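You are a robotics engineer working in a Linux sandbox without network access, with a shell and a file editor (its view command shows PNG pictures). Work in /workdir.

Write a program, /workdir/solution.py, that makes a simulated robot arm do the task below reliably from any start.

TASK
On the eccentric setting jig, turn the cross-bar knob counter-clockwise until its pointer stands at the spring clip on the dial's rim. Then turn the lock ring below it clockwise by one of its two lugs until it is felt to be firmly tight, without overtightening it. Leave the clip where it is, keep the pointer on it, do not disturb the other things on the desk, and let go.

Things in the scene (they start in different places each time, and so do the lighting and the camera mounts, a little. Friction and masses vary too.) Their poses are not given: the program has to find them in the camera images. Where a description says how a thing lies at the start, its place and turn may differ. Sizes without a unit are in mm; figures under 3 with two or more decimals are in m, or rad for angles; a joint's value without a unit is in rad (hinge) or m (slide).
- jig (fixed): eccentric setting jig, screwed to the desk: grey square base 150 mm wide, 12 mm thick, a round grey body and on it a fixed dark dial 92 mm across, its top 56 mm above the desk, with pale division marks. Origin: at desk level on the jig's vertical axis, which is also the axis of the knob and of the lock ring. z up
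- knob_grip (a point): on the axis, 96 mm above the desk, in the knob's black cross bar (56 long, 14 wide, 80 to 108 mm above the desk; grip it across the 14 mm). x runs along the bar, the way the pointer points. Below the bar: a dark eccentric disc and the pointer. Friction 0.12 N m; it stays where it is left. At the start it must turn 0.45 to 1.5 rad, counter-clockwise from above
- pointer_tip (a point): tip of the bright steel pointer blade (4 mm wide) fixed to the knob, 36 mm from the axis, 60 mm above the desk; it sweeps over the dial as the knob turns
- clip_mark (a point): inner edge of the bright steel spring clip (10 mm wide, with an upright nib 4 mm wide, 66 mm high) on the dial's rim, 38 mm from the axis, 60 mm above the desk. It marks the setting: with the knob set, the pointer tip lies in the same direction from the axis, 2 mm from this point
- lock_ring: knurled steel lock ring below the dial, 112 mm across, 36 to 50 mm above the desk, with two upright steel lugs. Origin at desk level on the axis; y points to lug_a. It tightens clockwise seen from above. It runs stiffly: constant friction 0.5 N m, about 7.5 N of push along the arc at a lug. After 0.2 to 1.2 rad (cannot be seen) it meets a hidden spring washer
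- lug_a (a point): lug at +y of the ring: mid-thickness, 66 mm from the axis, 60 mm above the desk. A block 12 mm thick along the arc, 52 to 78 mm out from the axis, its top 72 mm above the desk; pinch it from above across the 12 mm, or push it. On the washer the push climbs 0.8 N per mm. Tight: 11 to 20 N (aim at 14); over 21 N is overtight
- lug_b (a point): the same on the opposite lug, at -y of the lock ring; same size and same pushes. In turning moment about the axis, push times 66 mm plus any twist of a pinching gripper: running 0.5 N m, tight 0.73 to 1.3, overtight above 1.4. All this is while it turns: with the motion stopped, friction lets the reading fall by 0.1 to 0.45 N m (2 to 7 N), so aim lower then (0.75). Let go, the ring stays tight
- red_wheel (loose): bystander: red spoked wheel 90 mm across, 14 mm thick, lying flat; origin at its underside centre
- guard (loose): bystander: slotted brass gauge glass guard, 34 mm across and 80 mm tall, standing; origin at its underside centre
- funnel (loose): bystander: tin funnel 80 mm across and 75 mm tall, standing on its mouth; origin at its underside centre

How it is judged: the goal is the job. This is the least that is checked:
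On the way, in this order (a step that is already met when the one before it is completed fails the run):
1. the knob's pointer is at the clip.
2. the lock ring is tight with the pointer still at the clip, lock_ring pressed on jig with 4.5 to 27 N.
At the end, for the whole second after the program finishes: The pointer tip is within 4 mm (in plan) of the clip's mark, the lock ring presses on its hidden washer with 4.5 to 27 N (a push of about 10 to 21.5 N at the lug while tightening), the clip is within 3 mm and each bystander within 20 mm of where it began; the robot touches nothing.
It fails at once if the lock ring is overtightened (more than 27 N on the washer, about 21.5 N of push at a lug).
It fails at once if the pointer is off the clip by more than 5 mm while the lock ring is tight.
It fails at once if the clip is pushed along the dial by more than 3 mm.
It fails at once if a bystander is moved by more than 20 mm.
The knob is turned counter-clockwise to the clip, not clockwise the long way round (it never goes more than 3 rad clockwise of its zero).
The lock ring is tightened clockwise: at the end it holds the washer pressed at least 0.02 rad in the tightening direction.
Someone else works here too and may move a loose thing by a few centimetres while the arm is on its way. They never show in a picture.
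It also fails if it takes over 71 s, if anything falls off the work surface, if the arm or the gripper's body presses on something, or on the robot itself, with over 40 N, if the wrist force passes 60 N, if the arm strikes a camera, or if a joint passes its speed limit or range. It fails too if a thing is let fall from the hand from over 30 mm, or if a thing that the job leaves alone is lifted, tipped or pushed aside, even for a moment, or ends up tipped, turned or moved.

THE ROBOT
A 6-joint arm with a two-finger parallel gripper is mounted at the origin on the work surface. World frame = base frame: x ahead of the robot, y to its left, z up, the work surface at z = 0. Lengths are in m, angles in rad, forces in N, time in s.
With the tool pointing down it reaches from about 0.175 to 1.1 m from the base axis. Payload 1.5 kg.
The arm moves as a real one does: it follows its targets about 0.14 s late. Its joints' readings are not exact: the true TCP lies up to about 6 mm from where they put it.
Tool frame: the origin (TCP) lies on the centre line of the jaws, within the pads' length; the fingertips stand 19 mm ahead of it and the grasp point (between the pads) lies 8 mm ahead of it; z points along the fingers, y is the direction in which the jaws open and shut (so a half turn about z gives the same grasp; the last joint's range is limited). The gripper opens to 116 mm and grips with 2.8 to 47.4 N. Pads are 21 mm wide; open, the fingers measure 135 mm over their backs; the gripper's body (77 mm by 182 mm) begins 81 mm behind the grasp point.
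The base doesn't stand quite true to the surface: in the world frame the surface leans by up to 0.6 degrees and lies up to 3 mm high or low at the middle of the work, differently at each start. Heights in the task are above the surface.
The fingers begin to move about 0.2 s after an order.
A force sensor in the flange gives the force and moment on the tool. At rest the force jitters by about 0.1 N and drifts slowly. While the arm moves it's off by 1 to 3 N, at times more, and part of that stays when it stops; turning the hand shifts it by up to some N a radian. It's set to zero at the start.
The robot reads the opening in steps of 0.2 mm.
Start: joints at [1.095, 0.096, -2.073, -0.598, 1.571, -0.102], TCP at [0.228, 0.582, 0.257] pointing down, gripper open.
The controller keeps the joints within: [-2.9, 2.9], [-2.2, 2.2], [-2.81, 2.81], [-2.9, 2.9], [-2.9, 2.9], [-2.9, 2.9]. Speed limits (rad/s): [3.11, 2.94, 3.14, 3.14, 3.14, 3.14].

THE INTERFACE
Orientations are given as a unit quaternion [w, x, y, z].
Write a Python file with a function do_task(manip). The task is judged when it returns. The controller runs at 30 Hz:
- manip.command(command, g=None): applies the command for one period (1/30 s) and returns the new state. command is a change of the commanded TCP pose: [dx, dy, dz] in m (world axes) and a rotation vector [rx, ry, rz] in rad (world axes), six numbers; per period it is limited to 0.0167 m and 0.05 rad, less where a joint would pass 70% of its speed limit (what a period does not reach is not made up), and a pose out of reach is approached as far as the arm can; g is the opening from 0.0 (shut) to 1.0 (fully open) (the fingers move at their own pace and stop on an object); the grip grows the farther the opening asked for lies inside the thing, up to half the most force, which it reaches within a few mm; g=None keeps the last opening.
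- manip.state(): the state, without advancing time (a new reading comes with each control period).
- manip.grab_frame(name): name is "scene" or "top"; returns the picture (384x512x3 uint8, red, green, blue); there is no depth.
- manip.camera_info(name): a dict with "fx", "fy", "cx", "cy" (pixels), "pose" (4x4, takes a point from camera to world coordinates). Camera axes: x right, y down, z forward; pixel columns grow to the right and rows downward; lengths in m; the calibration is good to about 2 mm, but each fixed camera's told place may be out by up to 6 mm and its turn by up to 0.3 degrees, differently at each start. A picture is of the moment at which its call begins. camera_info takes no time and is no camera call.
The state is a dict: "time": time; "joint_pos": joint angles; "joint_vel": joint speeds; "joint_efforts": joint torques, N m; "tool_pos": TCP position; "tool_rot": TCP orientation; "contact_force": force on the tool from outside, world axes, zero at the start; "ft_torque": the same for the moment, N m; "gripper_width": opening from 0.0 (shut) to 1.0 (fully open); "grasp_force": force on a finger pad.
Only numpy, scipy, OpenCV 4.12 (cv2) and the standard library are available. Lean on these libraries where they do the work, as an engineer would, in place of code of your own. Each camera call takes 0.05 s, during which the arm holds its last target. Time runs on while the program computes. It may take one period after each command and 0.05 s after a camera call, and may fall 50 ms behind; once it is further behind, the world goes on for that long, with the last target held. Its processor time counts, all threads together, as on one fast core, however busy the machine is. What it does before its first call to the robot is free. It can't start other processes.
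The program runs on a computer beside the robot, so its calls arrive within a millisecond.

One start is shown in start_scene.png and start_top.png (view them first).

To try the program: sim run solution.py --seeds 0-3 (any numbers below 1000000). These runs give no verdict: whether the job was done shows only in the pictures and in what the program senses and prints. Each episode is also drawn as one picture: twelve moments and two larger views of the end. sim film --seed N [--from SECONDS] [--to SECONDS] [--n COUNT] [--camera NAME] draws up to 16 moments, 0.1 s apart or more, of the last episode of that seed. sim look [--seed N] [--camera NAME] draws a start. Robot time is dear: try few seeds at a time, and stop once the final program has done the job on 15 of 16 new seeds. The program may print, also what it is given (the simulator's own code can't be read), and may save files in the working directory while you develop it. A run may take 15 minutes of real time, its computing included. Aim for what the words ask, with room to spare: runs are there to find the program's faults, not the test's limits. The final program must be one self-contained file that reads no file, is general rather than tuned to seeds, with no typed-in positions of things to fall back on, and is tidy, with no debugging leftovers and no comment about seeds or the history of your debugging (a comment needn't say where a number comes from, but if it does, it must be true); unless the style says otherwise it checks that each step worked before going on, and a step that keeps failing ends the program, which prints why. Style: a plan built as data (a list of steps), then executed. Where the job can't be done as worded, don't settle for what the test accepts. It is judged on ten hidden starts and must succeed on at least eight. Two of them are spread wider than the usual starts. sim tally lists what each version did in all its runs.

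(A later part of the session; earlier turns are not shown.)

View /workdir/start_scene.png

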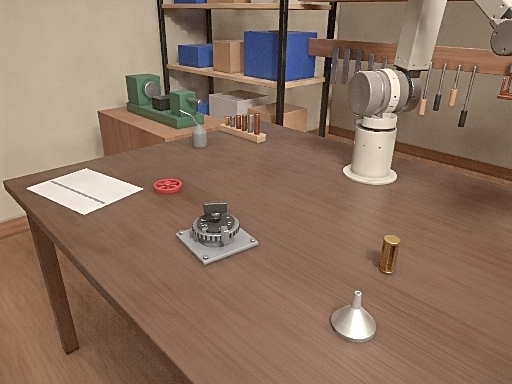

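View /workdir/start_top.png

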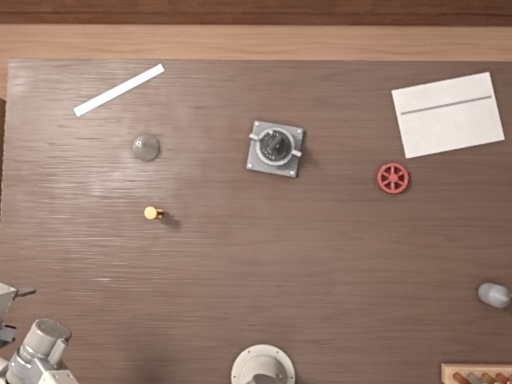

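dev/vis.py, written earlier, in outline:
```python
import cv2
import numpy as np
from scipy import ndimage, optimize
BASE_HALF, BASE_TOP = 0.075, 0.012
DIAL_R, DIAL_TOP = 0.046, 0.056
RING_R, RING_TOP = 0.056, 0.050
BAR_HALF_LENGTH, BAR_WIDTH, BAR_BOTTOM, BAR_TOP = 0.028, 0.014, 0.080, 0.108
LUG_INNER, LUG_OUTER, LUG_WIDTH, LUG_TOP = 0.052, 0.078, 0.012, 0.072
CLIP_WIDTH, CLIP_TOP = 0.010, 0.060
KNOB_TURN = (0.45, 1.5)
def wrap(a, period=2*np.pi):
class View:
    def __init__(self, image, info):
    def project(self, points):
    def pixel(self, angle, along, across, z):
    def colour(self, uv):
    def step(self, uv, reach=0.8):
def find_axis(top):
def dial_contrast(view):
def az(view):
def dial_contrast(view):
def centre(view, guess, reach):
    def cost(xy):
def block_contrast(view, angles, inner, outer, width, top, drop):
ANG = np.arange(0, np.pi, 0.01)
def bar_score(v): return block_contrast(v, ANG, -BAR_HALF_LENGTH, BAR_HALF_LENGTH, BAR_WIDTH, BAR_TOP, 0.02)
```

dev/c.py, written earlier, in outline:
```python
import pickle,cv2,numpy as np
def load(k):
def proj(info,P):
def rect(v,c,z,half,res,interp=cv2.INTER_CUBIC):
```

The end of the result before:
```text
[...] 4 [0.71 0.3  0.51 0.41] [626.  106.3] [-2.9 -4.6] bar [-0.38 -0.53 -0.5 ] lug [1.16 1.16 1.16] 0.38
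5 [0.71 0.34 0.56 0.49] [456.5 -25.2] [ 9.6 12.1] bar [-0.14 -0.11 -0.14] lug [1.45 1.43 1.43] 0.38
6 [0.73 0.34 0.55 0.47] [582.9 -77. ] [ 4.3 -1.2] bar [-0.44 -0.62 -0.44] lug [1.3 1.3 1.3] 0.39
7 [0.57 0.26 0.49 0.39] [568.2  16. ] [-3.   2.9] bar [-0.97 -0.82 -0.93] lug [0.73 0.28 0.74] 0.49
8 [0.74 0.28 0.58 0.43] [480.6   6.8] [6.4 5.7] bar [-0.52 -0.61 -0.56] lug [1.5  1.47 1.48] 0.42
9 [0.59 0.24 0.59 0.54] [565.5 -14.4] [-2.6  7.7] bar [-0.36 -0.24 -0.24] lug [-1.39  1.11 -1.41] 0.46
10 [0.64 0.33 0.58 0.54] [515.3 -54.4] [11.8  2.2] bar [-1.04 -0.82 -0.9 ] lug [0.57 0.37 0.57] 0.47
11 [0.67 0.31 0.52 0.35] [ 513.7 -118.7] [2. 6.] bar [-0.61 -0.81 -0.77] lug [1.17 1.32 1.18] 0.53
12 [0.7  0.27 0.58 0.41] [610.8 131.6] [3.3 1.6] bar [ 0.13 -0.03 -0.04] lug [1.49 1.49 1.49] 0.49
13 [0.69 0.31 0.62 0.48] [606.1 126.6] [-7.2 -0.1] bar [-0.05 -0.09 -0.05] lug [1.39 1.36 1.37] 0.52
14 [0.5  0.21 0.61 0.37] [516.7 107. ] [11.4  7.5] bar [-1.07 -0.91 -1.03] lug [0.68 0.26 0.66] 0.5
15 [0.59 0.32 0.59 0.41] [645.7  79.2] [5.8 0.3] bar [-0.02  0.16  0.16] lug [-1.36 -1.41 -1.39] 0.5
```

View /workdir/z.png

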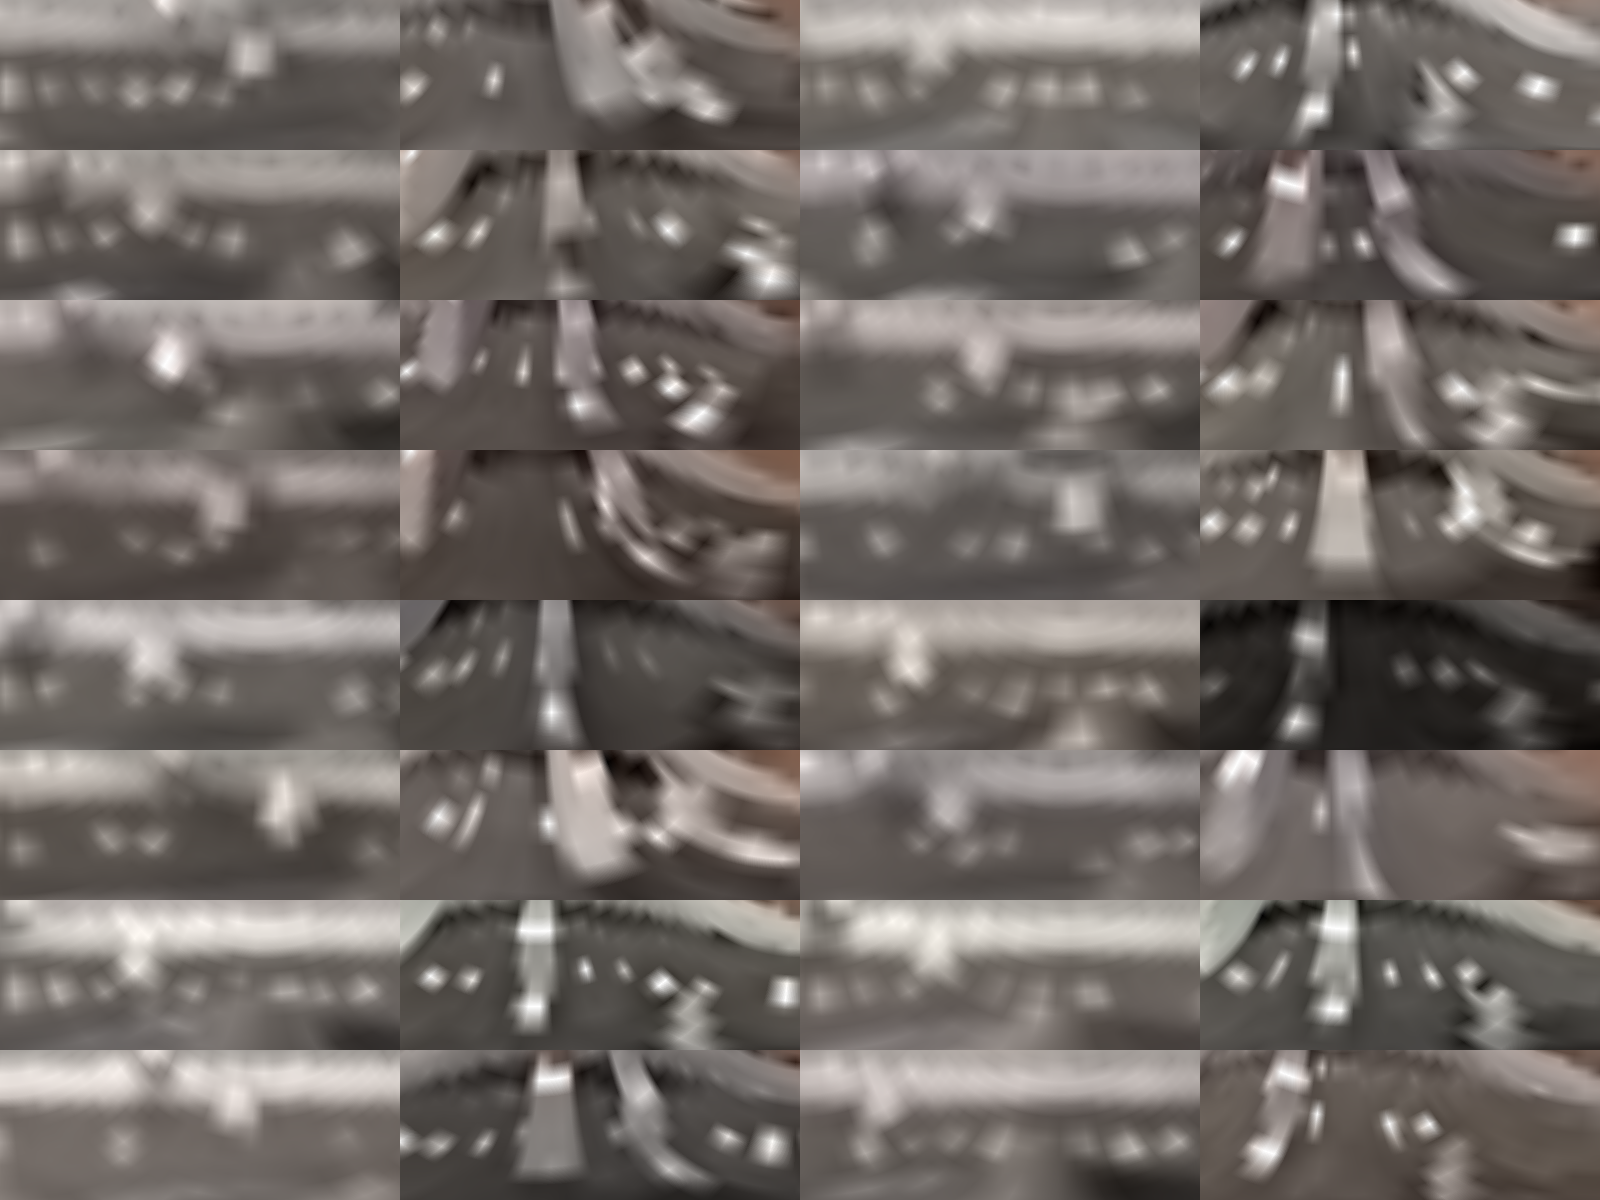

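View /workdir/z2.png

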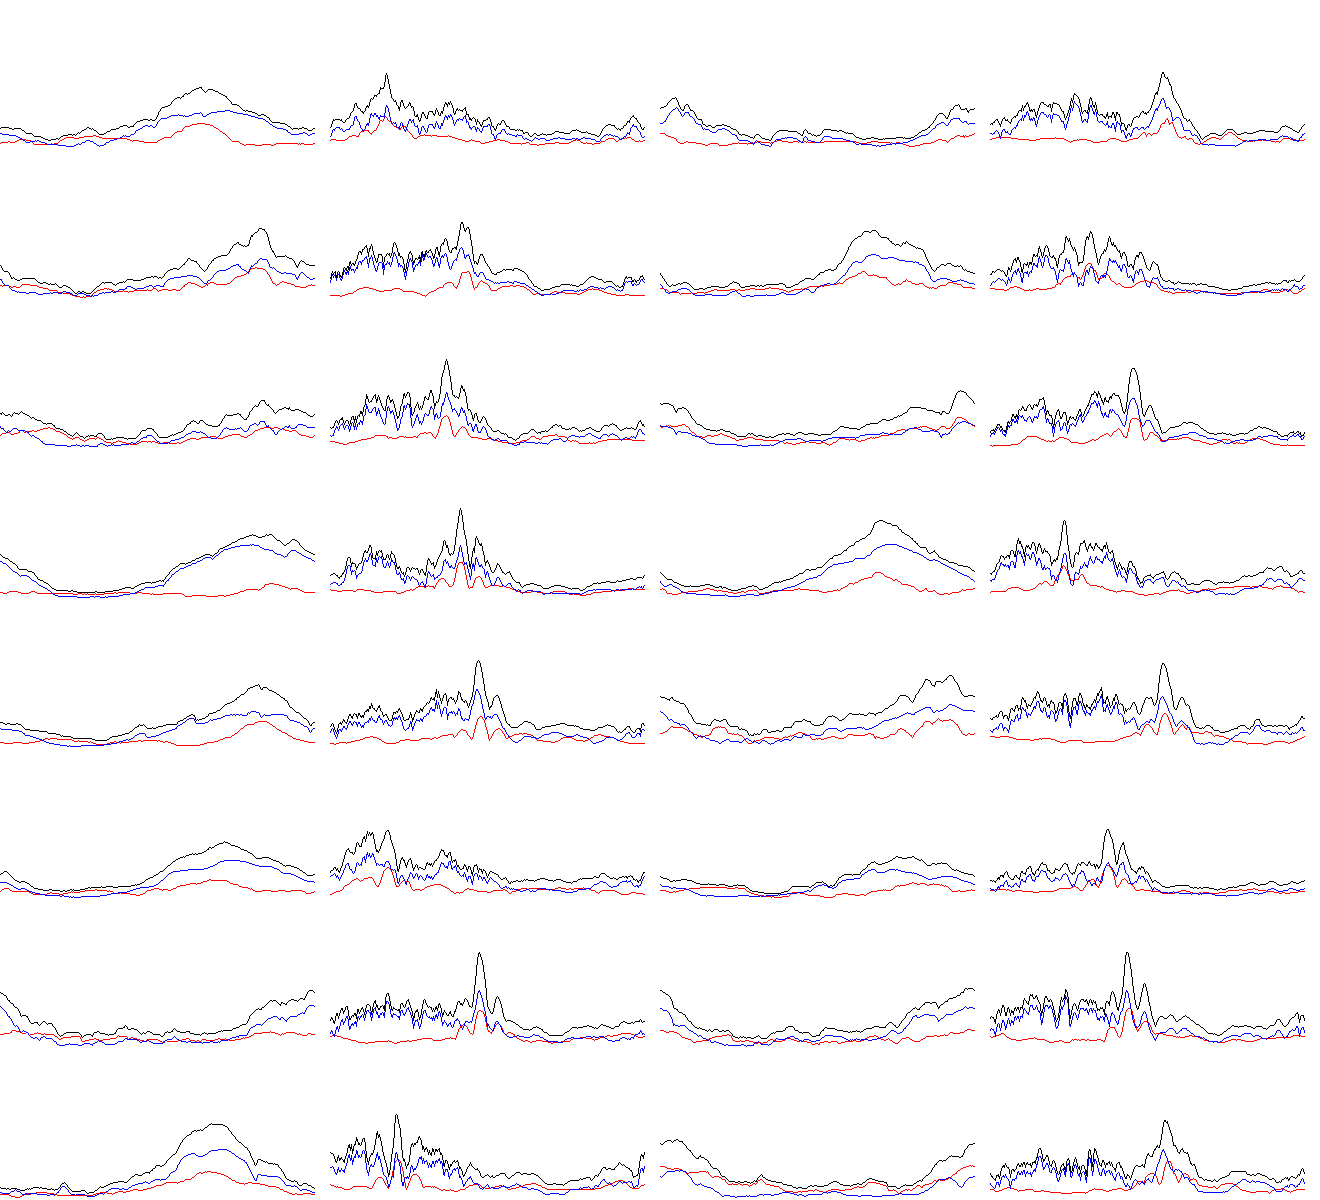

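```bash
cd /workdir; cat > dev/vis2.py <<'E'
from vis import *
def turned(angle, along, across):
    c, s = np.cos(angle), np.sin(angle)
    return np.array([along*c - across*s, along*s + across*c])

CIRCLE = np.stack([np.cos(np.arange(40)*np.pi/20), np.sin(np.arange(40)*np.pi/20)], 1)
def block(angle, inner, outer, width):
    h = width/2
    return turned(angle, np.array([inner, outer, outer, inner]), np.array([-h, -h, h, h])).T
G=dict(body=.047,disc=.020,ecc=.005,d0=.062,d1=.070,hub=.010,clipo=.048,nibo=.042)
def jig_solids(a, toward):
    base, ring, knob, clip = a["base"], a["ring"], a["knob"], a["clip"]
    lugs = sorted((block(ring + k*np.pi, LUG_INNER, LUG_OUTER, LUG_WIDTH) for k in (0, 1)), key=lambda b: b.mean(0) @ toward)
    return [
        (block(base, -BASE_HALF, BASE_HALF, 2*BASE_HALF), 0.0, BASE_TOP),
        (G['body']*CIRCLE, BASE_TOP, 0.036),
        (lugs[0], 0.036, RING_TOP),
        (RING_R*CIRCLE, 0.036, RING_TOP),
        (lugs[0], RING_TOP, LUG_TOP),
        (DIAL_R*CIRCLE, RING_TOP, DIAL_TOP),
        (block(knob, 0.0, 0.036, 0.004), 0.059, 0.061),
        (block(clip, 0.038, G['clipo'], CLIP_WIDTH), 0.052, CLIP_TOP),
        (block(clip, 0.038, G['nibo'], 0.004), CLIP_TOP, 0.066),
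        (G['disc']*CIRCLE + turned(knob, G['ecc'], 0.0), G['d0'], G['d1']),
        (G['hub']*CIRCLE, G['d1'], BAR_BOTTOM),
        (block(knob, -BAR_HALF_LENGTH, BAR_HALF_LENGTH, BAR_WIDTH), BAR_BOTTOM, BAR_TOP),
        (lugs[1], 0.036, LUG_TOP)]

class Fit(View):
    SS = 3
    def crop(self, axis, margin):
        self.axis = np.array(axis)
        pts = np.concatenate([self.project(np.c_[CIRCLE*r + axis, np.full(40, z)]) for r, z in ((0.106+margin, 0.0), (0.08+margin, 0.072), (.03+margin,.112))])
        lo = np.maximum(np.floor(pts.min(0)).astype(int), 0); hi = np.ceil(pts.max(0)).astype(int)
        self.corner = lo
        p = self.image[lo[1]:hi[1], lo[0]:hi[0]]
        p = p / np.median(p)
        g = p.mean(2, keepdims=True)
        self.patch = np.concatenate([np.minimum(g,1.9), 3*(p[..., :1] - p[..., 2:])/(g+.2)*.5], 2).astype(np.float32)
        self.fine = cv2.resize(self.patch, None, fx=self.SS, fy=self.SS, interpolation=cv2.INTER_LINEAR)
    def labels(self, a):
        lab = np.zeros(self.fine.shape[:2], np.uint8)
        toward = self.eye[:2] - self.axis
        def px(xy, z):
            uv = self.project(np.c_[xy + self.axis, np.full(len(xy), z)])
            return np.round(((uv - self.corner + 0.5)*self.SS - 0.5)*16).astype(np.int32)
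        for n, (xy, z0, z1) in enumerate(jig_solids(a, toward)):
            lo, hi = px(xy, z0), px(xy, z1)
            if len(xy) == 4:
                for i in range(4):
                    j = (i+1) % 4
                    e = xy[j] - xy[i]
                    if e[1]*(toward[0]-xy[i,0]) - e[0]*(toward[1]-xy[i,1]) > 0:
                        cv2.fillConvexPoly(lab, np.array([lo[i], lo[j], hi[j], hi[i]]), 5*n + 2 + i, shift=4)
            else:
                cv2.fillConvexPoly(lab, cv2.convexHull(np.vstack([lo, hi])), 5*n + 2, shift=4)
            cv2.fillConvexPoly(lab, hi, 5*n + 1, shift=4)
        return lab
    def synth(self, a):
        lab = self.labels(a); flat = lab.ravel().astype(np.intp)
        n = np.bincount(flat, minlength=256) + 1e-6
        ch=[]
        for k in range(2):
            m = (np.bincount(flat, self.fine[..., k].ravel(), 256) / n).astype(np.float32)
            ch.append(cv2.LUT(lab, m))
        s = cv2.resize(cv2.merge(ch), self.patch.shape[1::-1], interpolation=cv2.INTER_AREA)
        return cv2.GaussianBlur(s, (3, 3), self.blur)
    def misfit(self, a):
        d = self.synth(a) - self.patch
        return float(np.log1p((d[...,0]**2+d[...,1]**2) / 0.15**2).sum())

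def best_of(cost, centre, reach, step, smooth=False):
    xs = centre + np.arange(-reach, reach + 1e-9, step)
    ys = np.array([cost(x) for x in xs])
    i = ys.argmin()
    if smooth:
        w = np.exp(-(ys-ys[i])/(0.25*np.ptp(ys)+1e-9))
        return (w*w)@xs/(w@w)
    return xs[i]

def clip_blob(top):
    a = np.arange(0, 2*np.pi, 0.005)
    r = np.linspace(0.039, 0.044, 6)[:, None]
    prof = top.colour(top.pixel(a[None], r, 0.0, CLIP_TOP)).mean((0, 2))
    prof = prof - ndimage.median_filter(prof, 200, mode='wrap')
    s = ndimage.gaussian_filter1d(ndimage.uniform_filter1d(prof, 47, mode='wrap'), 6, mode='wrap')
    i = s.argmax()
    return wrap(a[i]), s[i], s[np.abs(wrap(a-a[i]))>.35].max()

def fit(D):
    T=Fit(*D['top']);S=Fit(*D['scene']);T.blur=.7;S.blur=.5
    c,_,_=find_axis(T);centre(T,c,.004);centre(S,T.axis,.024)
    clip=clip_blob(T)
    T.crop(T.axis,0.002);S.crop(S.axis,.004)
    a=dict(base=0,ring=0,knob=clip[0]-1,clip=clip[0])
    def ang(k,views,reach,step,sm=False):
        return best_of(lambda x:sum(v.misfit({**a,k:x}) for v in views),a[k],reach,step,sm)
    def pos(v,reach,step):
        for d in (turned(az(v),1,0),turned(az(v),0,1)):
            p=v.axis.copy()
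            def c(t):
                v.axis=p+t*d;return v.misfit(a)
            v.axis=p+best_of(c,0,reach,step,True)*d
    a['base']=ang('base',[T],.8,.05)
    a['ring']=ang('ring',[T,S],1.6,.04)
    a['knob']=ang('knob',[T,S],1.6,.08)
    pos(S,.006,.001)
    for it in range(2):
        a['base']=ang('base',[T,S],.04,.01,True)
        pos(T,.0015,.0005);pos(S,.002,.0005)
        a['ring']=ang('ring',[T,S],.06,.02,True)
        a['knob']=ang('knob',[T,S],.16,.04,True)
    out=dict(blob0=clip[0],blob=clip_blob(T)[0],cT=ang('clip',[T],.14,.02,True),cS=ang('clip',[S],.14,.02,True),kT=ang('knob',[T],.3,.03,True),kS=ang('knob',[S],.3,.03,True),rT=ang('ring',[T],.1,.02,True),rS=ang('ring',[S],.1,.02,True))
    return T,S,a,out,clip
if __name__=='__main__':
    from c import load
    import time
    ims=[]
    for k in range(16):
        t=time.process_time();T,S,a,o,cl=fit(load(k))
        print(k,' '.join(f'{n}={x:.3f}' for n,x in {**a,**o}.items()),np.round(cl[1:]),np.round(T.axis*1e3,1),np.round((S.axis-T.axis)*1e3,1),round(time.process_time()-t,1))
        ims.append(np.hstack([cv2.resize(np.clip(x[...,0]*130,0,255),(330,300),interpolation=cv2.INTER_CUBIC) for x in(S.patch,S.synth(a))]))
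    ims+=[ims[0]*0]*2
    cv2.imwrite('z.png',np.vstack([np.hstack(ims[i:i+3]) for i in range(0,18,3)]).clip(0,255).astype(np.uint8))
E
OMP_NUM_THREADS=1 python3 dev/vis2.py
```

View /workdir/z.png

```text
0 base=-0.807 ring=0.533 knob=-1.137 clip=0.095 blob0=0.095 blob=0.065 cT=0.069 cS=0.008 kT=-1.111 kS=-1.385 rT=0.542 rS=0.524 [66. 10.] [621.5 -71.3] [-10.6  -4.3] 2.2
1 base=0.387 ring=-1.392 knob=0.256 clip=0.825 blob0=0.825 blob=0.840 cT=0.837 cS=0.852 kT=0.162 kS=0.263 rT=-1.383 rS=-1.401 [42.  5.] [561.3   7.3] [19.4  3.1] 2.1
2 base=-0.071 ring=1.338 knob=-0.511 clip=0.695 blob0=0.695 blob=0.680 cT=0.679 cS=0.622 kT=-0.542 kS=-0.434 rT=1.330 rS=1.333 [57.  3.] [476.2  53.3] [ 3.3 12.7] 2.1
3 base=-0.407 ring=0.973 knob=-1.070 clip=0.515 blob0=0.515 blob=0.490 cT=0.489 cS=0.449 kT=-1.038 kS=-1.058 rT=0.918 rS=0.982 [67. 10.] [632.6 -57.3] [8.4 3.2] 2.0
4 base=-0.181 ring=-0.819 knob=-0.389 clip=0.575 blob0=0.575 blob=0.560 cT=0.545 cS=0.585 kT=-0.436 kS=-0.255 rT=-0.901 rS=-0.792 [104.   8.] [625.8 106.9] [-2.2 -8. ] 2.0
5 base=-0.021 ring=1.431 knob=-0.104 clip=0.500 blob0=0.500 blob=0.490 cT=0.490 cS=0.484 kT=-0.144 kS=-0.087 rT=1.412 rS=1.428 [66.  6.] [457.3 -24.3] [8.1 9.6] 2.0
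6 base=-0.250 ring=1.301 knob=-0.417 clip=0.265 blob0=0.265 blob=0.255 cT=0.259 cS=0.243 kT=-0.412 kS=-0.359 rT=1.299 rS=1.307 [68.  7.] [582.6 -76.9] [ 5.2 -0.3] 2.0
7 base=0.811 ring=-0.353 knob=-0.874 clip=-0.073 blob0=-0.073 blob=-0.098 cT=-0.098 cS=-0.148 kT=-0.894 kS=-0.740 rT=-0.419 rS=-0.337 [80. 11.] [568.4  17.1] [0.  4.8] 2.0
8 base=-0.003 ring=1.497 knob=-0.554 clip=0.690 blob0=0.690 blob=0.670 cT=0.669 cS=0.700 kT=-0.547 kS=-0.542 rT=1.502 rS=1.491 [85.  5.] [480.7   8.2] [6.6 2.8] 1.9
9 base=0.305 ring=-1.433 knob=-0.081 clip=0.940 blob0=0.940 blob=0.940 cT=0.937 cS=0.988 kT=-0.297 kS=-0.056 rT=-1.468 rS=-1.453 [83.  5.] [565.6 -14.1] [ 1.2 10.1] 2.0
10 base=0.664 ring=0.354 knob=-0.859 clip=-0.093 blob0=-0.093 blob=-0.103 cT=-0.127 cS=-0.151 kT=-0.956 kS=-0.794 rT=0.356 rS=0.284 [95. 12.] [515.7 -54. ] [16.9  7.6] 1.9
11 base=-0.180 ring=1.400 knob=-0.469 clip=0.705 blob0=0.705 blob=0.695 cT=0.688 cS=0.730 kT=-0.460 kS=-0.261 rT=1.458 rS=1.355 [65.  6.] [ 513.5 -118.4] [2.4 3.1] 1.9
12 base=-0.064 ring=1.495 knob=-0.003 clip=0.775 blob0=0.775 blob=0.785 cT=0.781 cS=0.790 kT=-0.208 kS=0.009 rT=1.500 rS=1.487 [77.  4.] [611.7 132.1] [6.7 4.5] 2.1
13 base=-0.110 ring=1.371 knob=-0.015 clip=0.795 blob0=0.795 blob=0.775 cT=0.779 cS=0.787 kT=-0.191 kS=-0.008 rT=1.368 rS=1.369 [63.  3.] [606.2 128.1] [-5.2  0. ] 2.2
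14 base=-0.700 ring=0.668 knob=-1.108 clip=0.185 blob0=0.185 blob=0.165 cT=0.171 cS=0.146 kT=-1.054 kS=-1.159 rT=0.673 rS=0.663 [66.  2.] [517.6 108.1] [10.9  7.3] 2.1
15 base=0.401 ring=-1.380 knob=0.203 clip=1.115 blob0=1.115 blob=1.115 cT=1.095 cS=1.130 kT=0.046 kS=0.198 rT=-1.389 rS=-1.402 [48.  6.] [646.   79.7] [9.9 3.8] 2.1
```

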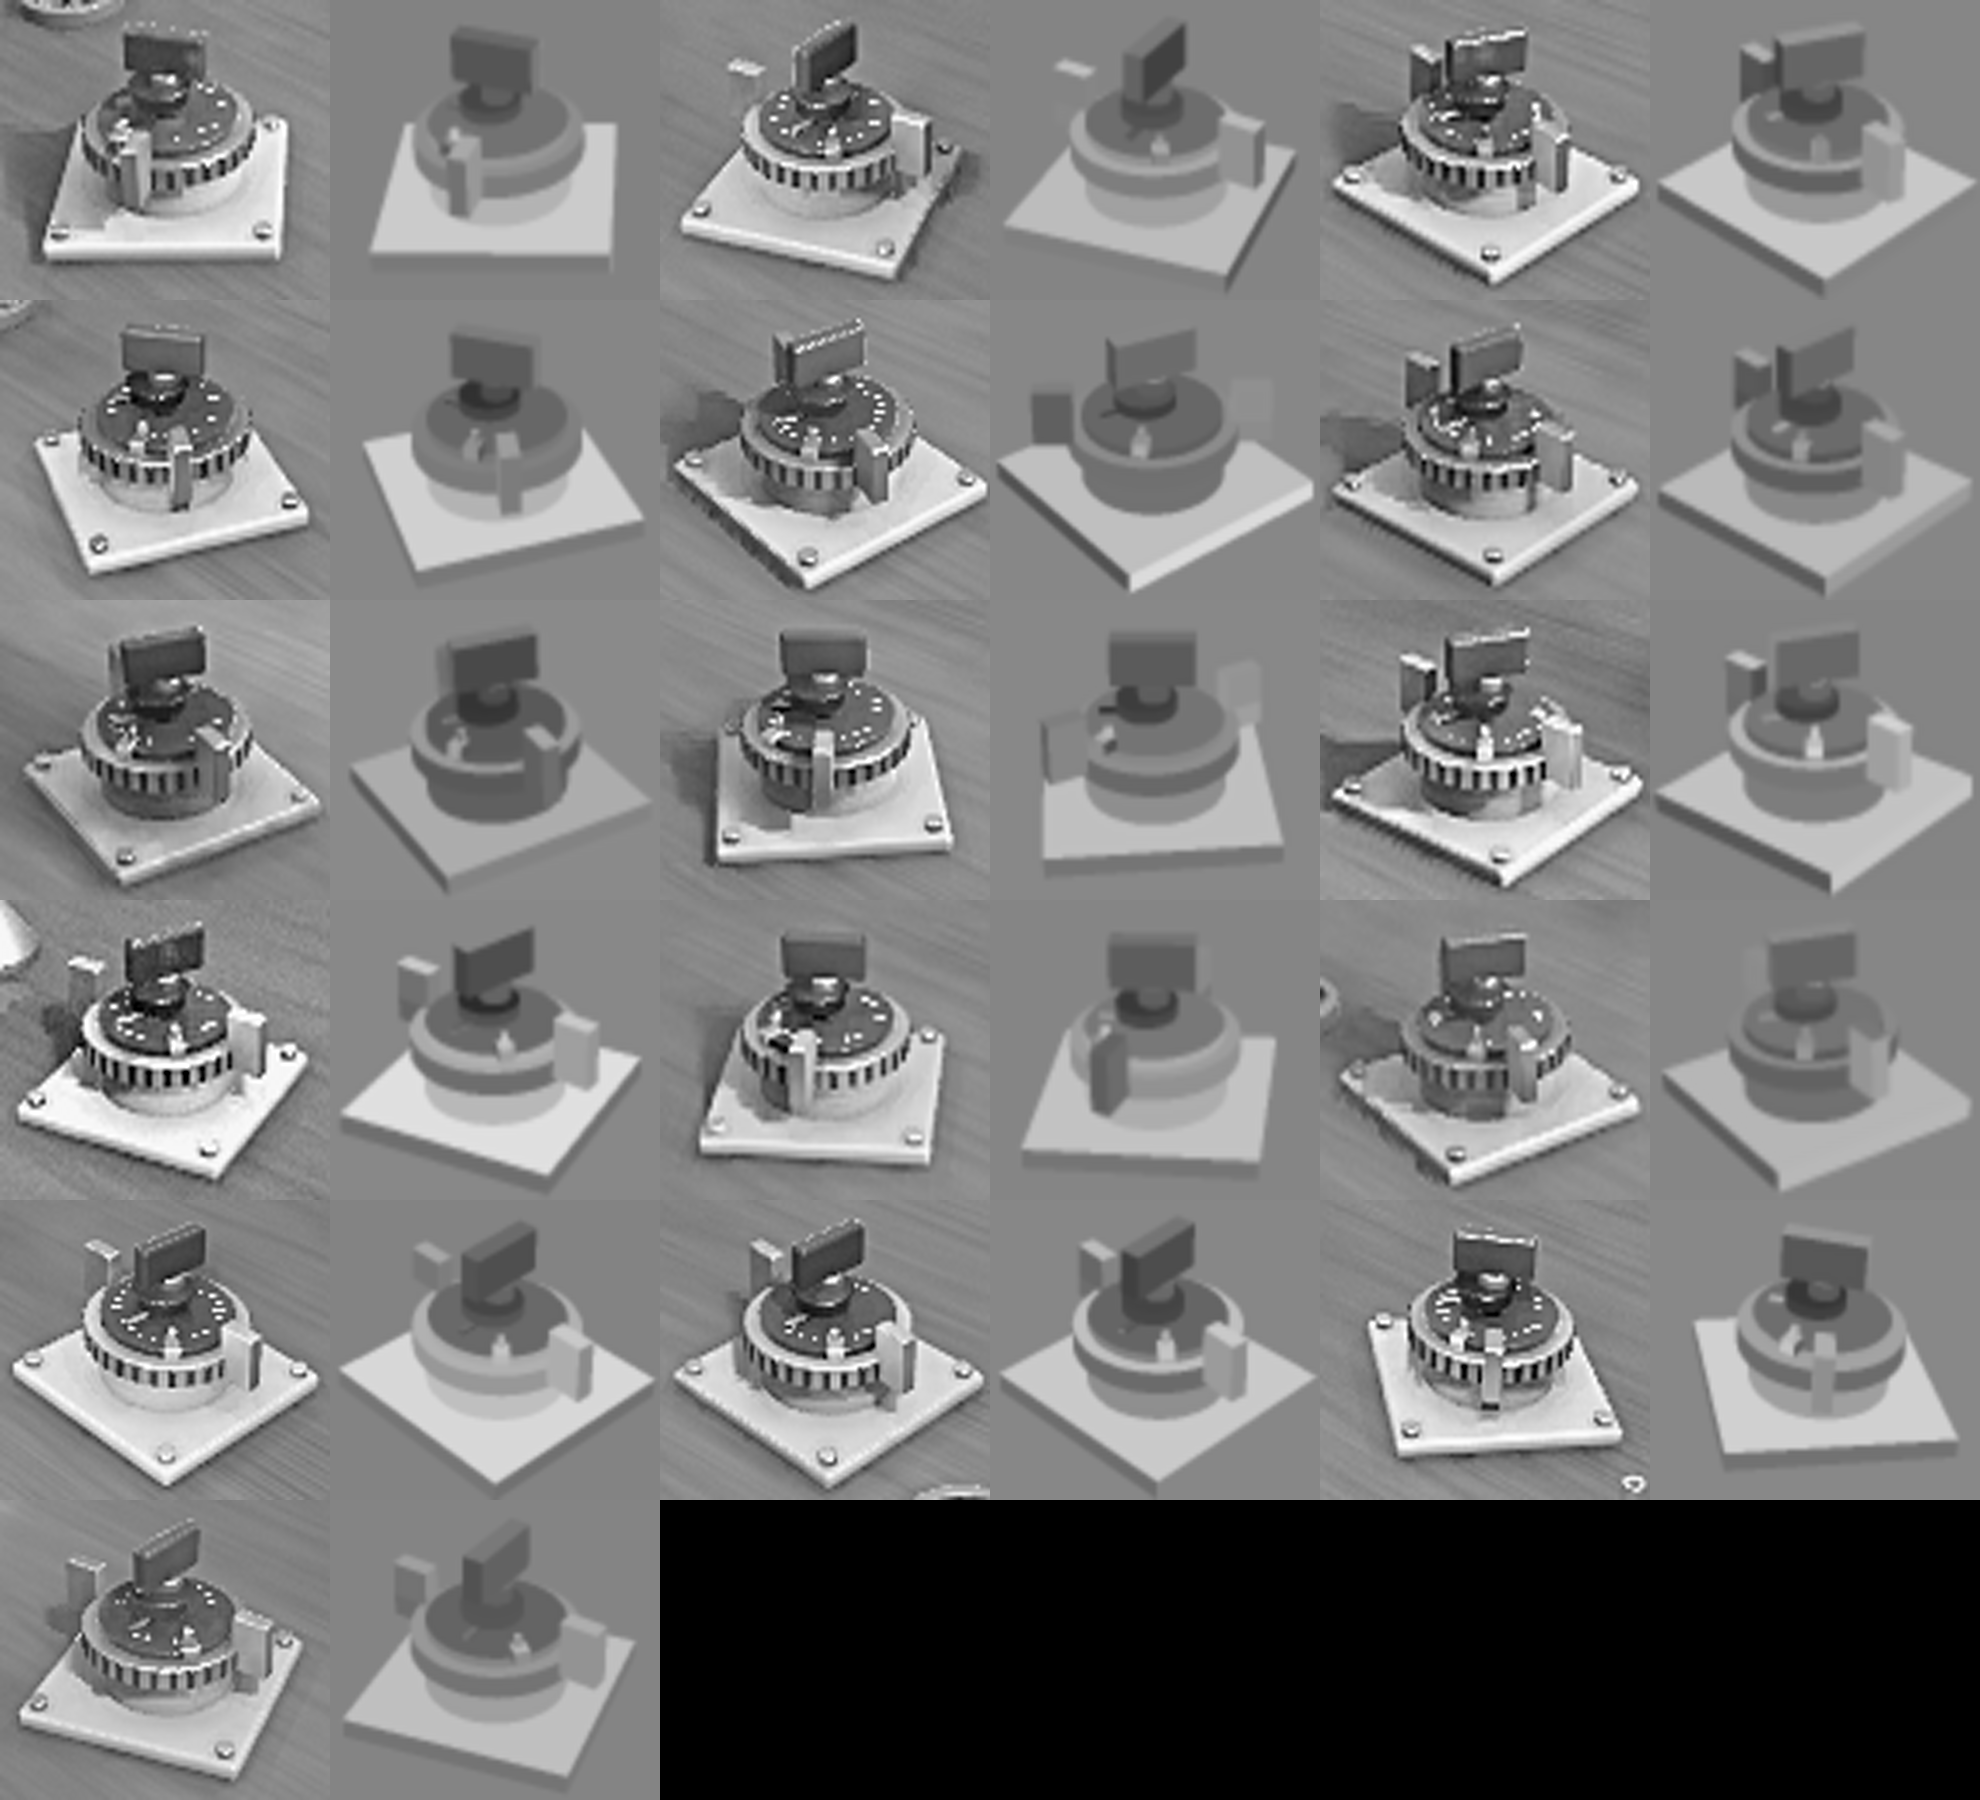

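```bash
cd /workdir; python3 - <<'E'
s=open('dev/vis2.py').read()
s=s.replace("""        return float(np.log1p((d[...,0]**2+d[...,1]**2) / 0.15**2).sum())""","""        d = d - cv2.GaussianBlur(d, (0, 0), 1.5)
        return float(np.log1p((d[...,0]**2+d[...,1]**2) / 0.1**2).sum())""")
s=s.replace("a['ring']=ang('ring',[T,S],1.6,.04)","a['ring']=ANG[(2*lug_score(T)+lug_score(S)).argmax()]")
open('dev/vis2.py','w').write(s)
E
OMP_NUM_THREADS=1 python3 dev/vis2.py
cat > dev/t2.py <<'E'
from vis2 import *;from c import load
import vis2
F=[fit(load(k)) for k in range(16)]
for T,S,a,o,_ in F: a['clip']=o['cT']
for key,vals in dict(body=[.04,.044,.047,.05],disc=[.018,.02,.022,.024],ecc=[0,.003,.005,.007],d0=[.06,.062,.064,.066],d1=[.068,.07,.072,.074],hub=[.008,.01,.012],clipo=[.045,.046,.047,.048,.049,.05],nibo=[.04,.041,.042,.044,.046]).items():
    r=[]
    for v in vals:
        G[key]=v;r.append(sum(f[0].misfit(f[2])+f[1].misfit(f[2]) for f in F))
    G[key]=vals[np.argmin(r)];print(key,vals,np.round(np.array(r)-min(r)))
for i in(0,1):
  for b in(.3,.5,.7,.9):
    for f in F:f[i].blur=b
    print(i,b,sum(f[i].misfit(f[2]) for f in F))
# averaged appearance in clip frame
for i in (0,1):
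    s=np.linspace(-.06,.06,480)
    im=np.mean([f[i].colour(f[i].pixel(f[3]['cT'],-s[:,None],-s[None],.06)) for f in F],0)
    cv2.imwrite(f'z{i}.png',im[...,::-1].astype(np.uint8))
cv2.imwrite('z2.png',np.hstack([cv2.imread('z0.png'),cv2.imread('z1.png')]))
E
OMP_NUM_THREADS=1 python3 dev/t2.py
```

View /workdir/z2.png

```text
0 base=0.757 ring=0.536 knob=-1.075 clip=0.095 blob0=0.095 blob=0.070 cT=0.072 cS=0.027 kT=-1.131 kS=-1.029 rT=0.544 rS=0.527 [66. 10.] [620.8 -71.5] [-14.4  -7.9] 1.6
1 base=0.385 ring=1.754 knob=0.189 clip=0.825 blob0=0.825 blob=0.835 cT=0.828 cS=0.829 kT=0.125 kS=0.182 rT=1.764 rS=1.723 [42.  5.] [560.7   7. ] [13.4 -1.9] 1.6
2 base=-0.076 ring=1.360 knob=-0.533 clip=0.695 blob0=0.695 blob=0.680 cT=0.679 cS=0.575 kT=-0.524 kS=-0.546 rT=1.344 rS=1.381 [57.  3.] [475.9  53.2] [ 2.5 13.3] 1.7
3 base=-0.407 ring=0.987 knob=-0.999 clip=0.515 blob0=0.515 blob=0.495 cT=0.490 cS=0.474 kT=-1.028 kS=-0.975 rT=0.986 rS=0.987 [67. 10.] [632.3 -57.6] [6.8 0.9] 1.6
4 base=-0.181 ring=1.138 knob=-0.160 clip=0.575 blob0=0.575 blob=0.560 cT=0.541 cS=0.551 kT=-0.386 kS=-0.162 rT=1.140 rS=1.142 [104.   8.] [625.6 107. ] [-2.9 -7.4] 1.6
5 base=-0.023 ring=1.440 knob=-0.171 clip=0.500 blob0=0.500 blob=0.495 cT=0.489 cS=0.439 kT=-0.171 kS=-0.165 rT=1.443 rS=1.438 [66.  6.] [457.1 -24.6] [ 7.4 10.6] 1.5
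6 base=-0.251 ring=1.298 knob=-0.441 clip=0.265 blob0=0.265 blob=0.255 cT=0.241 cS=0.257 kT=-0.403 kS=-0.455 rT=1.301 rS=1.294 [68.  7.] [582.6 -76.8] [ 4.  -1.9] 1.6
7 base=0.802 ring=0.723 knob=-0.931 clip=-0.073 blob0=-0.073 blob=-0.093 cT=-0.099 cS=-0.133 kT=-0.874 kS=-0.994 rT=0.723 rS=0.726 [80. 11.] [567.7  17. ] [-5.3  0.7] 1.6
8 base=-0.006 ring=1.501 knob=-0.542 clip=0.690 blob0=0.690 blob=0.680 cT=0.668 cS=0.708 kT=-0.513 kS=-0.547 rT=1.503 rS=1.495 [85.  5.] [480.5   7.4] [6.3 2.2] 1.6
9 base=0.304 ring=1.743 knob=-0.274 clip=0.940 blob0=0.940 blob=0.940 cT=0.937 cS=0.949 kT=-0.297 kS=-0.259 rT=1.743 rS=1.741 [83.  5.] [565.4 -14.3] [-2.3  8.9] 1.6
10 base=0.670 ring=0.570 knob=-0.870 clip=-0.093 blob0=-0.093 blob=-0.108 cT=-0.135 cS=-0.165 kT=-0.933 kS=-0.844 rT=0.567 rS=0.574 [95. 12.] [515.7 -53.8] [13.   4.1] 1.6
11 base=-0.180 ring=1.185 knob=-0.147 clip=0.705 blob0=0.705 blob=0.685 cT=0.690 cS=0.740 kT=-0.429 kS=-0.167 rT=1.176 rS=1.237 [65.  6.] [ 513.6 -117.9] [0.8 0.7] 2.0
12 base=-0.058 ring=1.499 knob=0.069 clip=0.775 blob0=0.775 blob=0.780 cT=0.788 cS=0.797 kT=-0.150 kS=0.064 rT=1.505 rS=1.465 [77.  4.] [611.  131.4] [8.1 5.6] 2.0
13 base=-0.111 ring=1.378 knob=-1.487 clip=0.795 blob0=0.795 blob=0.790 cT=0.792 cS=0.784 kT=-1.252 kS=-1.499 rT=1.383 rS=1.373 [63.  3.] [605.9 126.9] [-6.2  0.2] 1.7
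14 base=-0.697 ring=0.669 knob=-1.153 clip=0.185 blob0=0.185 blob=0.185 cT=0.185 cS=0.170 kT=-1.033 kS=-1.182 rT=0.675 rS=0.661 [66.  2.] [516.8 107. ] [8.9 6.5] 1.7
15 base=0.402 ring=1.782 knob=0.184 clip=1.115 blob0=1.115 blob=1.115 cT=1.100 cS=1.096 kT=0.120 kS=0.186 rT=1.784 rS=1.775 [48.  6.] [645.8  79.2] [7.7 3. ] 1.7
body [0.04, 0.044, 0.047, 0.05] [587.   0. 237. 698.]
disc [0.018, 0.02, 0.022, 0.024] [  0. 198. 357. 424.]
ecc [0, 0.003, 0.005, 0.007] [133.  19.   0.  45.]
d0 [0.06, 0.062, 0.064, 0.066] [161.  42.   0.  26.]
d1 [0.068, 0.07, 0.072, 0.074] [46. 13.  3.  0.]
hub [0.008, 0.01, 0.012] [35.  0.  8.]
clipo [0.045, 0.046, 0.047, 0.048, 0.049, 0.05] [50. 19.  3.  0. 19. 23.]
nibo [0.04, 0.041, 0.042, 0.044, 0.046] [15. 12. 11.  4.  0.]
0 0.3 24034.806030273438
0 0.5 22157.9677734375
0 0.7 22103.58056640625
0 0.9 22583.596435546875
1 0.3 50485.94775390625
1 0.5 49096.568603515625
1 0.7 48838.239990234375
1 0.9 49000.196044921875
```

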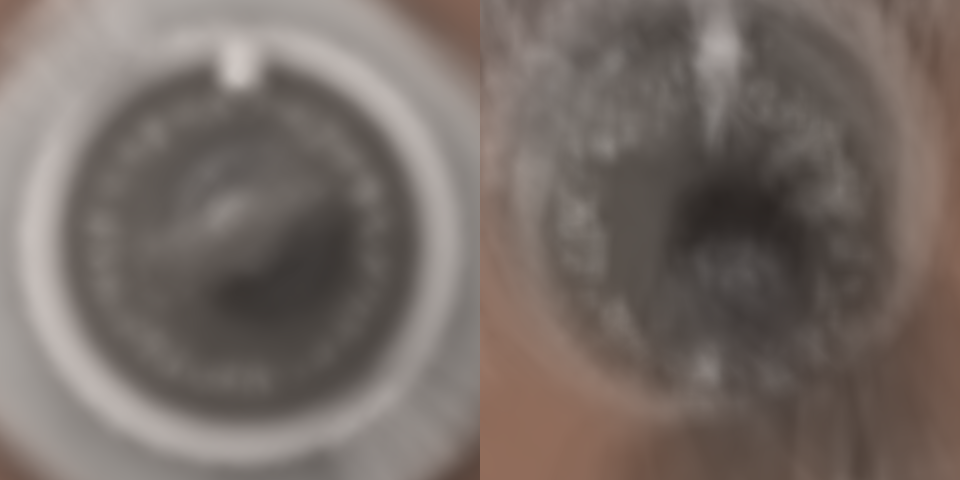

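```bash
cd /workdir; cat > dev/t3.py <<'E'
from vis2 import *;from c import load
def refine(view):
    for _ in range(3):
        a = np.linspace(0, 2*np.pi, 120, endpoint=False)
        near=np.cos(a-az(view))>0
        z = np.where(near, RING_TOP, DIAL_TOP)
        rim = view.pixel(a, DIAL_R, 0.0, z)
        t = view.pixel(a+.01, DIAL_R, 0.0, z)-rim
        n = t[:, ::-1]*(-1,1)/np.linalg.norm(t,axis=1,keepdims=True)
        d = np.linspace(-2,2,21)
        g = view.colour(rim[:,None]+d[:,None]*n[:,None]).mean(-1)
        rise = np.maximum(np.diff(g,axis=1),0)**3+1e-9
        edge = rise@((d[1:]+d[:-1])/2)/rise.sum(1)
        ax=view.axis.copy();J=[]
        for e in np.eye(2):
            view.axis=ax+e*1e-3;J.append(((view.pixel(a,DIAL_R,0.,z)-rim)*n).sum(1))
        J=np.c_[np.array(J).T,np.ones(len(a))]
        r=optimize.least_squares(lambda x:J@x-edge,np.zeros(3),loss='cauchy',f_scale=.3)
        view.axis=ax+r.x[:2]*1e-3
    return r.x[2],np.median(np.abs(r.fun))
A=np.arange(0,np.pi,.03)
def bar2(v,reach):
    ax=v.axis.copy();o=[]
    for dx in np.linspace(-reach,reach,5):
        for dy in np.linspace(-reach,reach,5):
            v.axis=ax+turned(az(v),dx*(2 if v is S else 1),dy);o.append(block_contrast(v,A,-.028,.028,.014,.108,.02))
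    v.axis=ax
    return ndimage.gaussian_filter1d(np.max(o,0),2,mode='wrap')
truth=[-1.1,.13,-.52,-1.02,-.35,-.15,-.4,-.9,-.54,-.28,-.9,-.43,-.05,-.05,-1.05,.13]
for k in range(16):
    D=load(k);T0,S0,a,o,_=fit(D)
    T=View(*D['top']);S=View(*D['scene']);c,_,_=find_axis(T);T.axis=c;q=refine(T);centre(S,T.axis,.024);q2=refine(S)
    bT,bS=bar2(T,.0005),bar2(S,.002)
    f=lambda s:round(wrap(A[s.argmax()]-truth[k],np.pi),2)
    l=[lug_score(T),lug_score(S)]
    print(k,np.round(q,2),np.round(q2,2),np.round((T.axis-T0.axis)*1e3,1),np.round((S.axis-S0.axis)*1e3,1),'clip %.3f %.3f'%(clip_blob(T)[0],o['cT']),'bar',f(bT),f(bS),f(bT+bS),f(2*bT+bS),'lug',[round(ANG[x.argmax()]-a['ring'],2) for x in (l[0],l[1],2*l[0]+l[1])])
E
OMP_NUM_THREADS=1 python3 dev/t3.py | sed 's/np.float64//g'
```

```text
0 [-0.    0.12] [0.02 0.4 ] [ 0.3 -0.9] [ 0.6 -1.7] clip 0.090 0.072 bar -0.03 0.39 -0.0 -0.0 lug [(0.01), (0.02), (0.02)]
1 [-0.04  0.11] [-0.46  0.23] [-0.6 -0.2] [2.2 1.9] clip 0.830 0.828 bar -0.13 0.05 -0.01 -0.07 lug [(0.02), (-0.89), (-0.03)]
2 [0.19 0.12] [-0.27  0.32] [-0.4 -0.9] [ 0.1 -2.4] clip 0.690 0.679 bar -0.07 -0.01 -0.04 -0.04 lug [(0.01), (-0.05), (-0.03)]
3 [0.04 0.13] [0.28 0.37] [-0.1 -0.7] [0.2 0.8] clip 0.510 0.490 bar -0.05 0.13 -0.02 -0.05 lug [(0.0), (-0.43), (0.01)]
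4 [-0.    0.14] [0.01 0.33] [ 0.3 -0.2] [0.2 2.6] clip 0.565 0.541 bar -0.03 0.06 0.03 0.03 lug [(0.02), (0.04), (0.03)]
5 [0.   0.09] [-0.02  0.29] [-0.6 -0.5] [1.8 1.2] clip 0.500 0.489 bar 0.01 -0.14 0.01 0.01 lug [(0.01), (-0.02), (-0.0)]
6 [0.03 0.09] [-0.09  0.22] [ 0.4 -0.3] [0.2 1. ] clip 0.265 0.241 bar -0.01 -0.16 -0.1 -0.07 lug [(0.01), (0.0), (0.0)]
7 [0.06 0.18] [-0.05  0.34] [ 0.4 -0.8] [1.2 1.2] clip -0.078 -0.099 bar -0.05 0.04 -0.02 -0.02 lug [(0.01), (0.01), (0.01)]
8 [0.06 0.1 ] [0.18 0.44] [-0.  -0.5] [-1.6  3.4] clip 0.685 0.668 bar 0.01 -0.38 0.01 0.01 lug [(-0.0), (-0.02), (-0.0)]
9 [0.02 0.12] [-0.4   0.19] [ 0.  -0.4] [-0.9 -2.6] clip 0.945 0.937 bar -0.04 -0.1 -0.07 -0.07 lug [(0.01), (-0.02), (-0.01)]
10 [-0.09  0.12] [-0.01  0.29] [-0.1 -0.5] [-1.2 -1.8] clip -0.098 -0.135 bar -0.11 0.1 -0.02 -0.05 lug [(0.0), (-0.2), (0.0)]
11 [-0.05  0.1 ] [-0.17  0.23] [-0.  -1.1] [1.7 4.6] clip 0.705 0.690 bar -0.22 -0.34 -0.22 -0.22 lug [(-0.01), (-0.0), (-0.0)]
12 [-0.09  0.1 ] [-0.48  0.21] [-0.3 -0. ] [-5.2 -4.1] clip 0.775 0.788 bar -0.21 0.03 0.03 0.03 lug [(0.0), (-0.01), (-0.01)]
13 [-0.13  0.08] [-0.31  0.18] [ 0.1 -0.1] [-1.  -0.8] clip 0.790 0.792 bar 0.11 -0.24 -0.03 -0.03 lug [(0.01), (-0.02), (-0.01)]
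14 [-0.17  0.1 ] [-0.52  0.29] [-0.2 -0.1] [-0.4 -0.8] clip 0.185 0.185 bar -0.02 0.07 0.04 0.04 lug [(0.01), (-0.02), (-0.01)]
15 [-0.12  0.09] [-0.06  0.36] [ 0.1 -0.3] [-0.2 -0.8] clip 1.120 1.100 bar -0.15 0.02 -0.13 -0.13 lug [(-0.0), (-0.02), (-0.01)]
```

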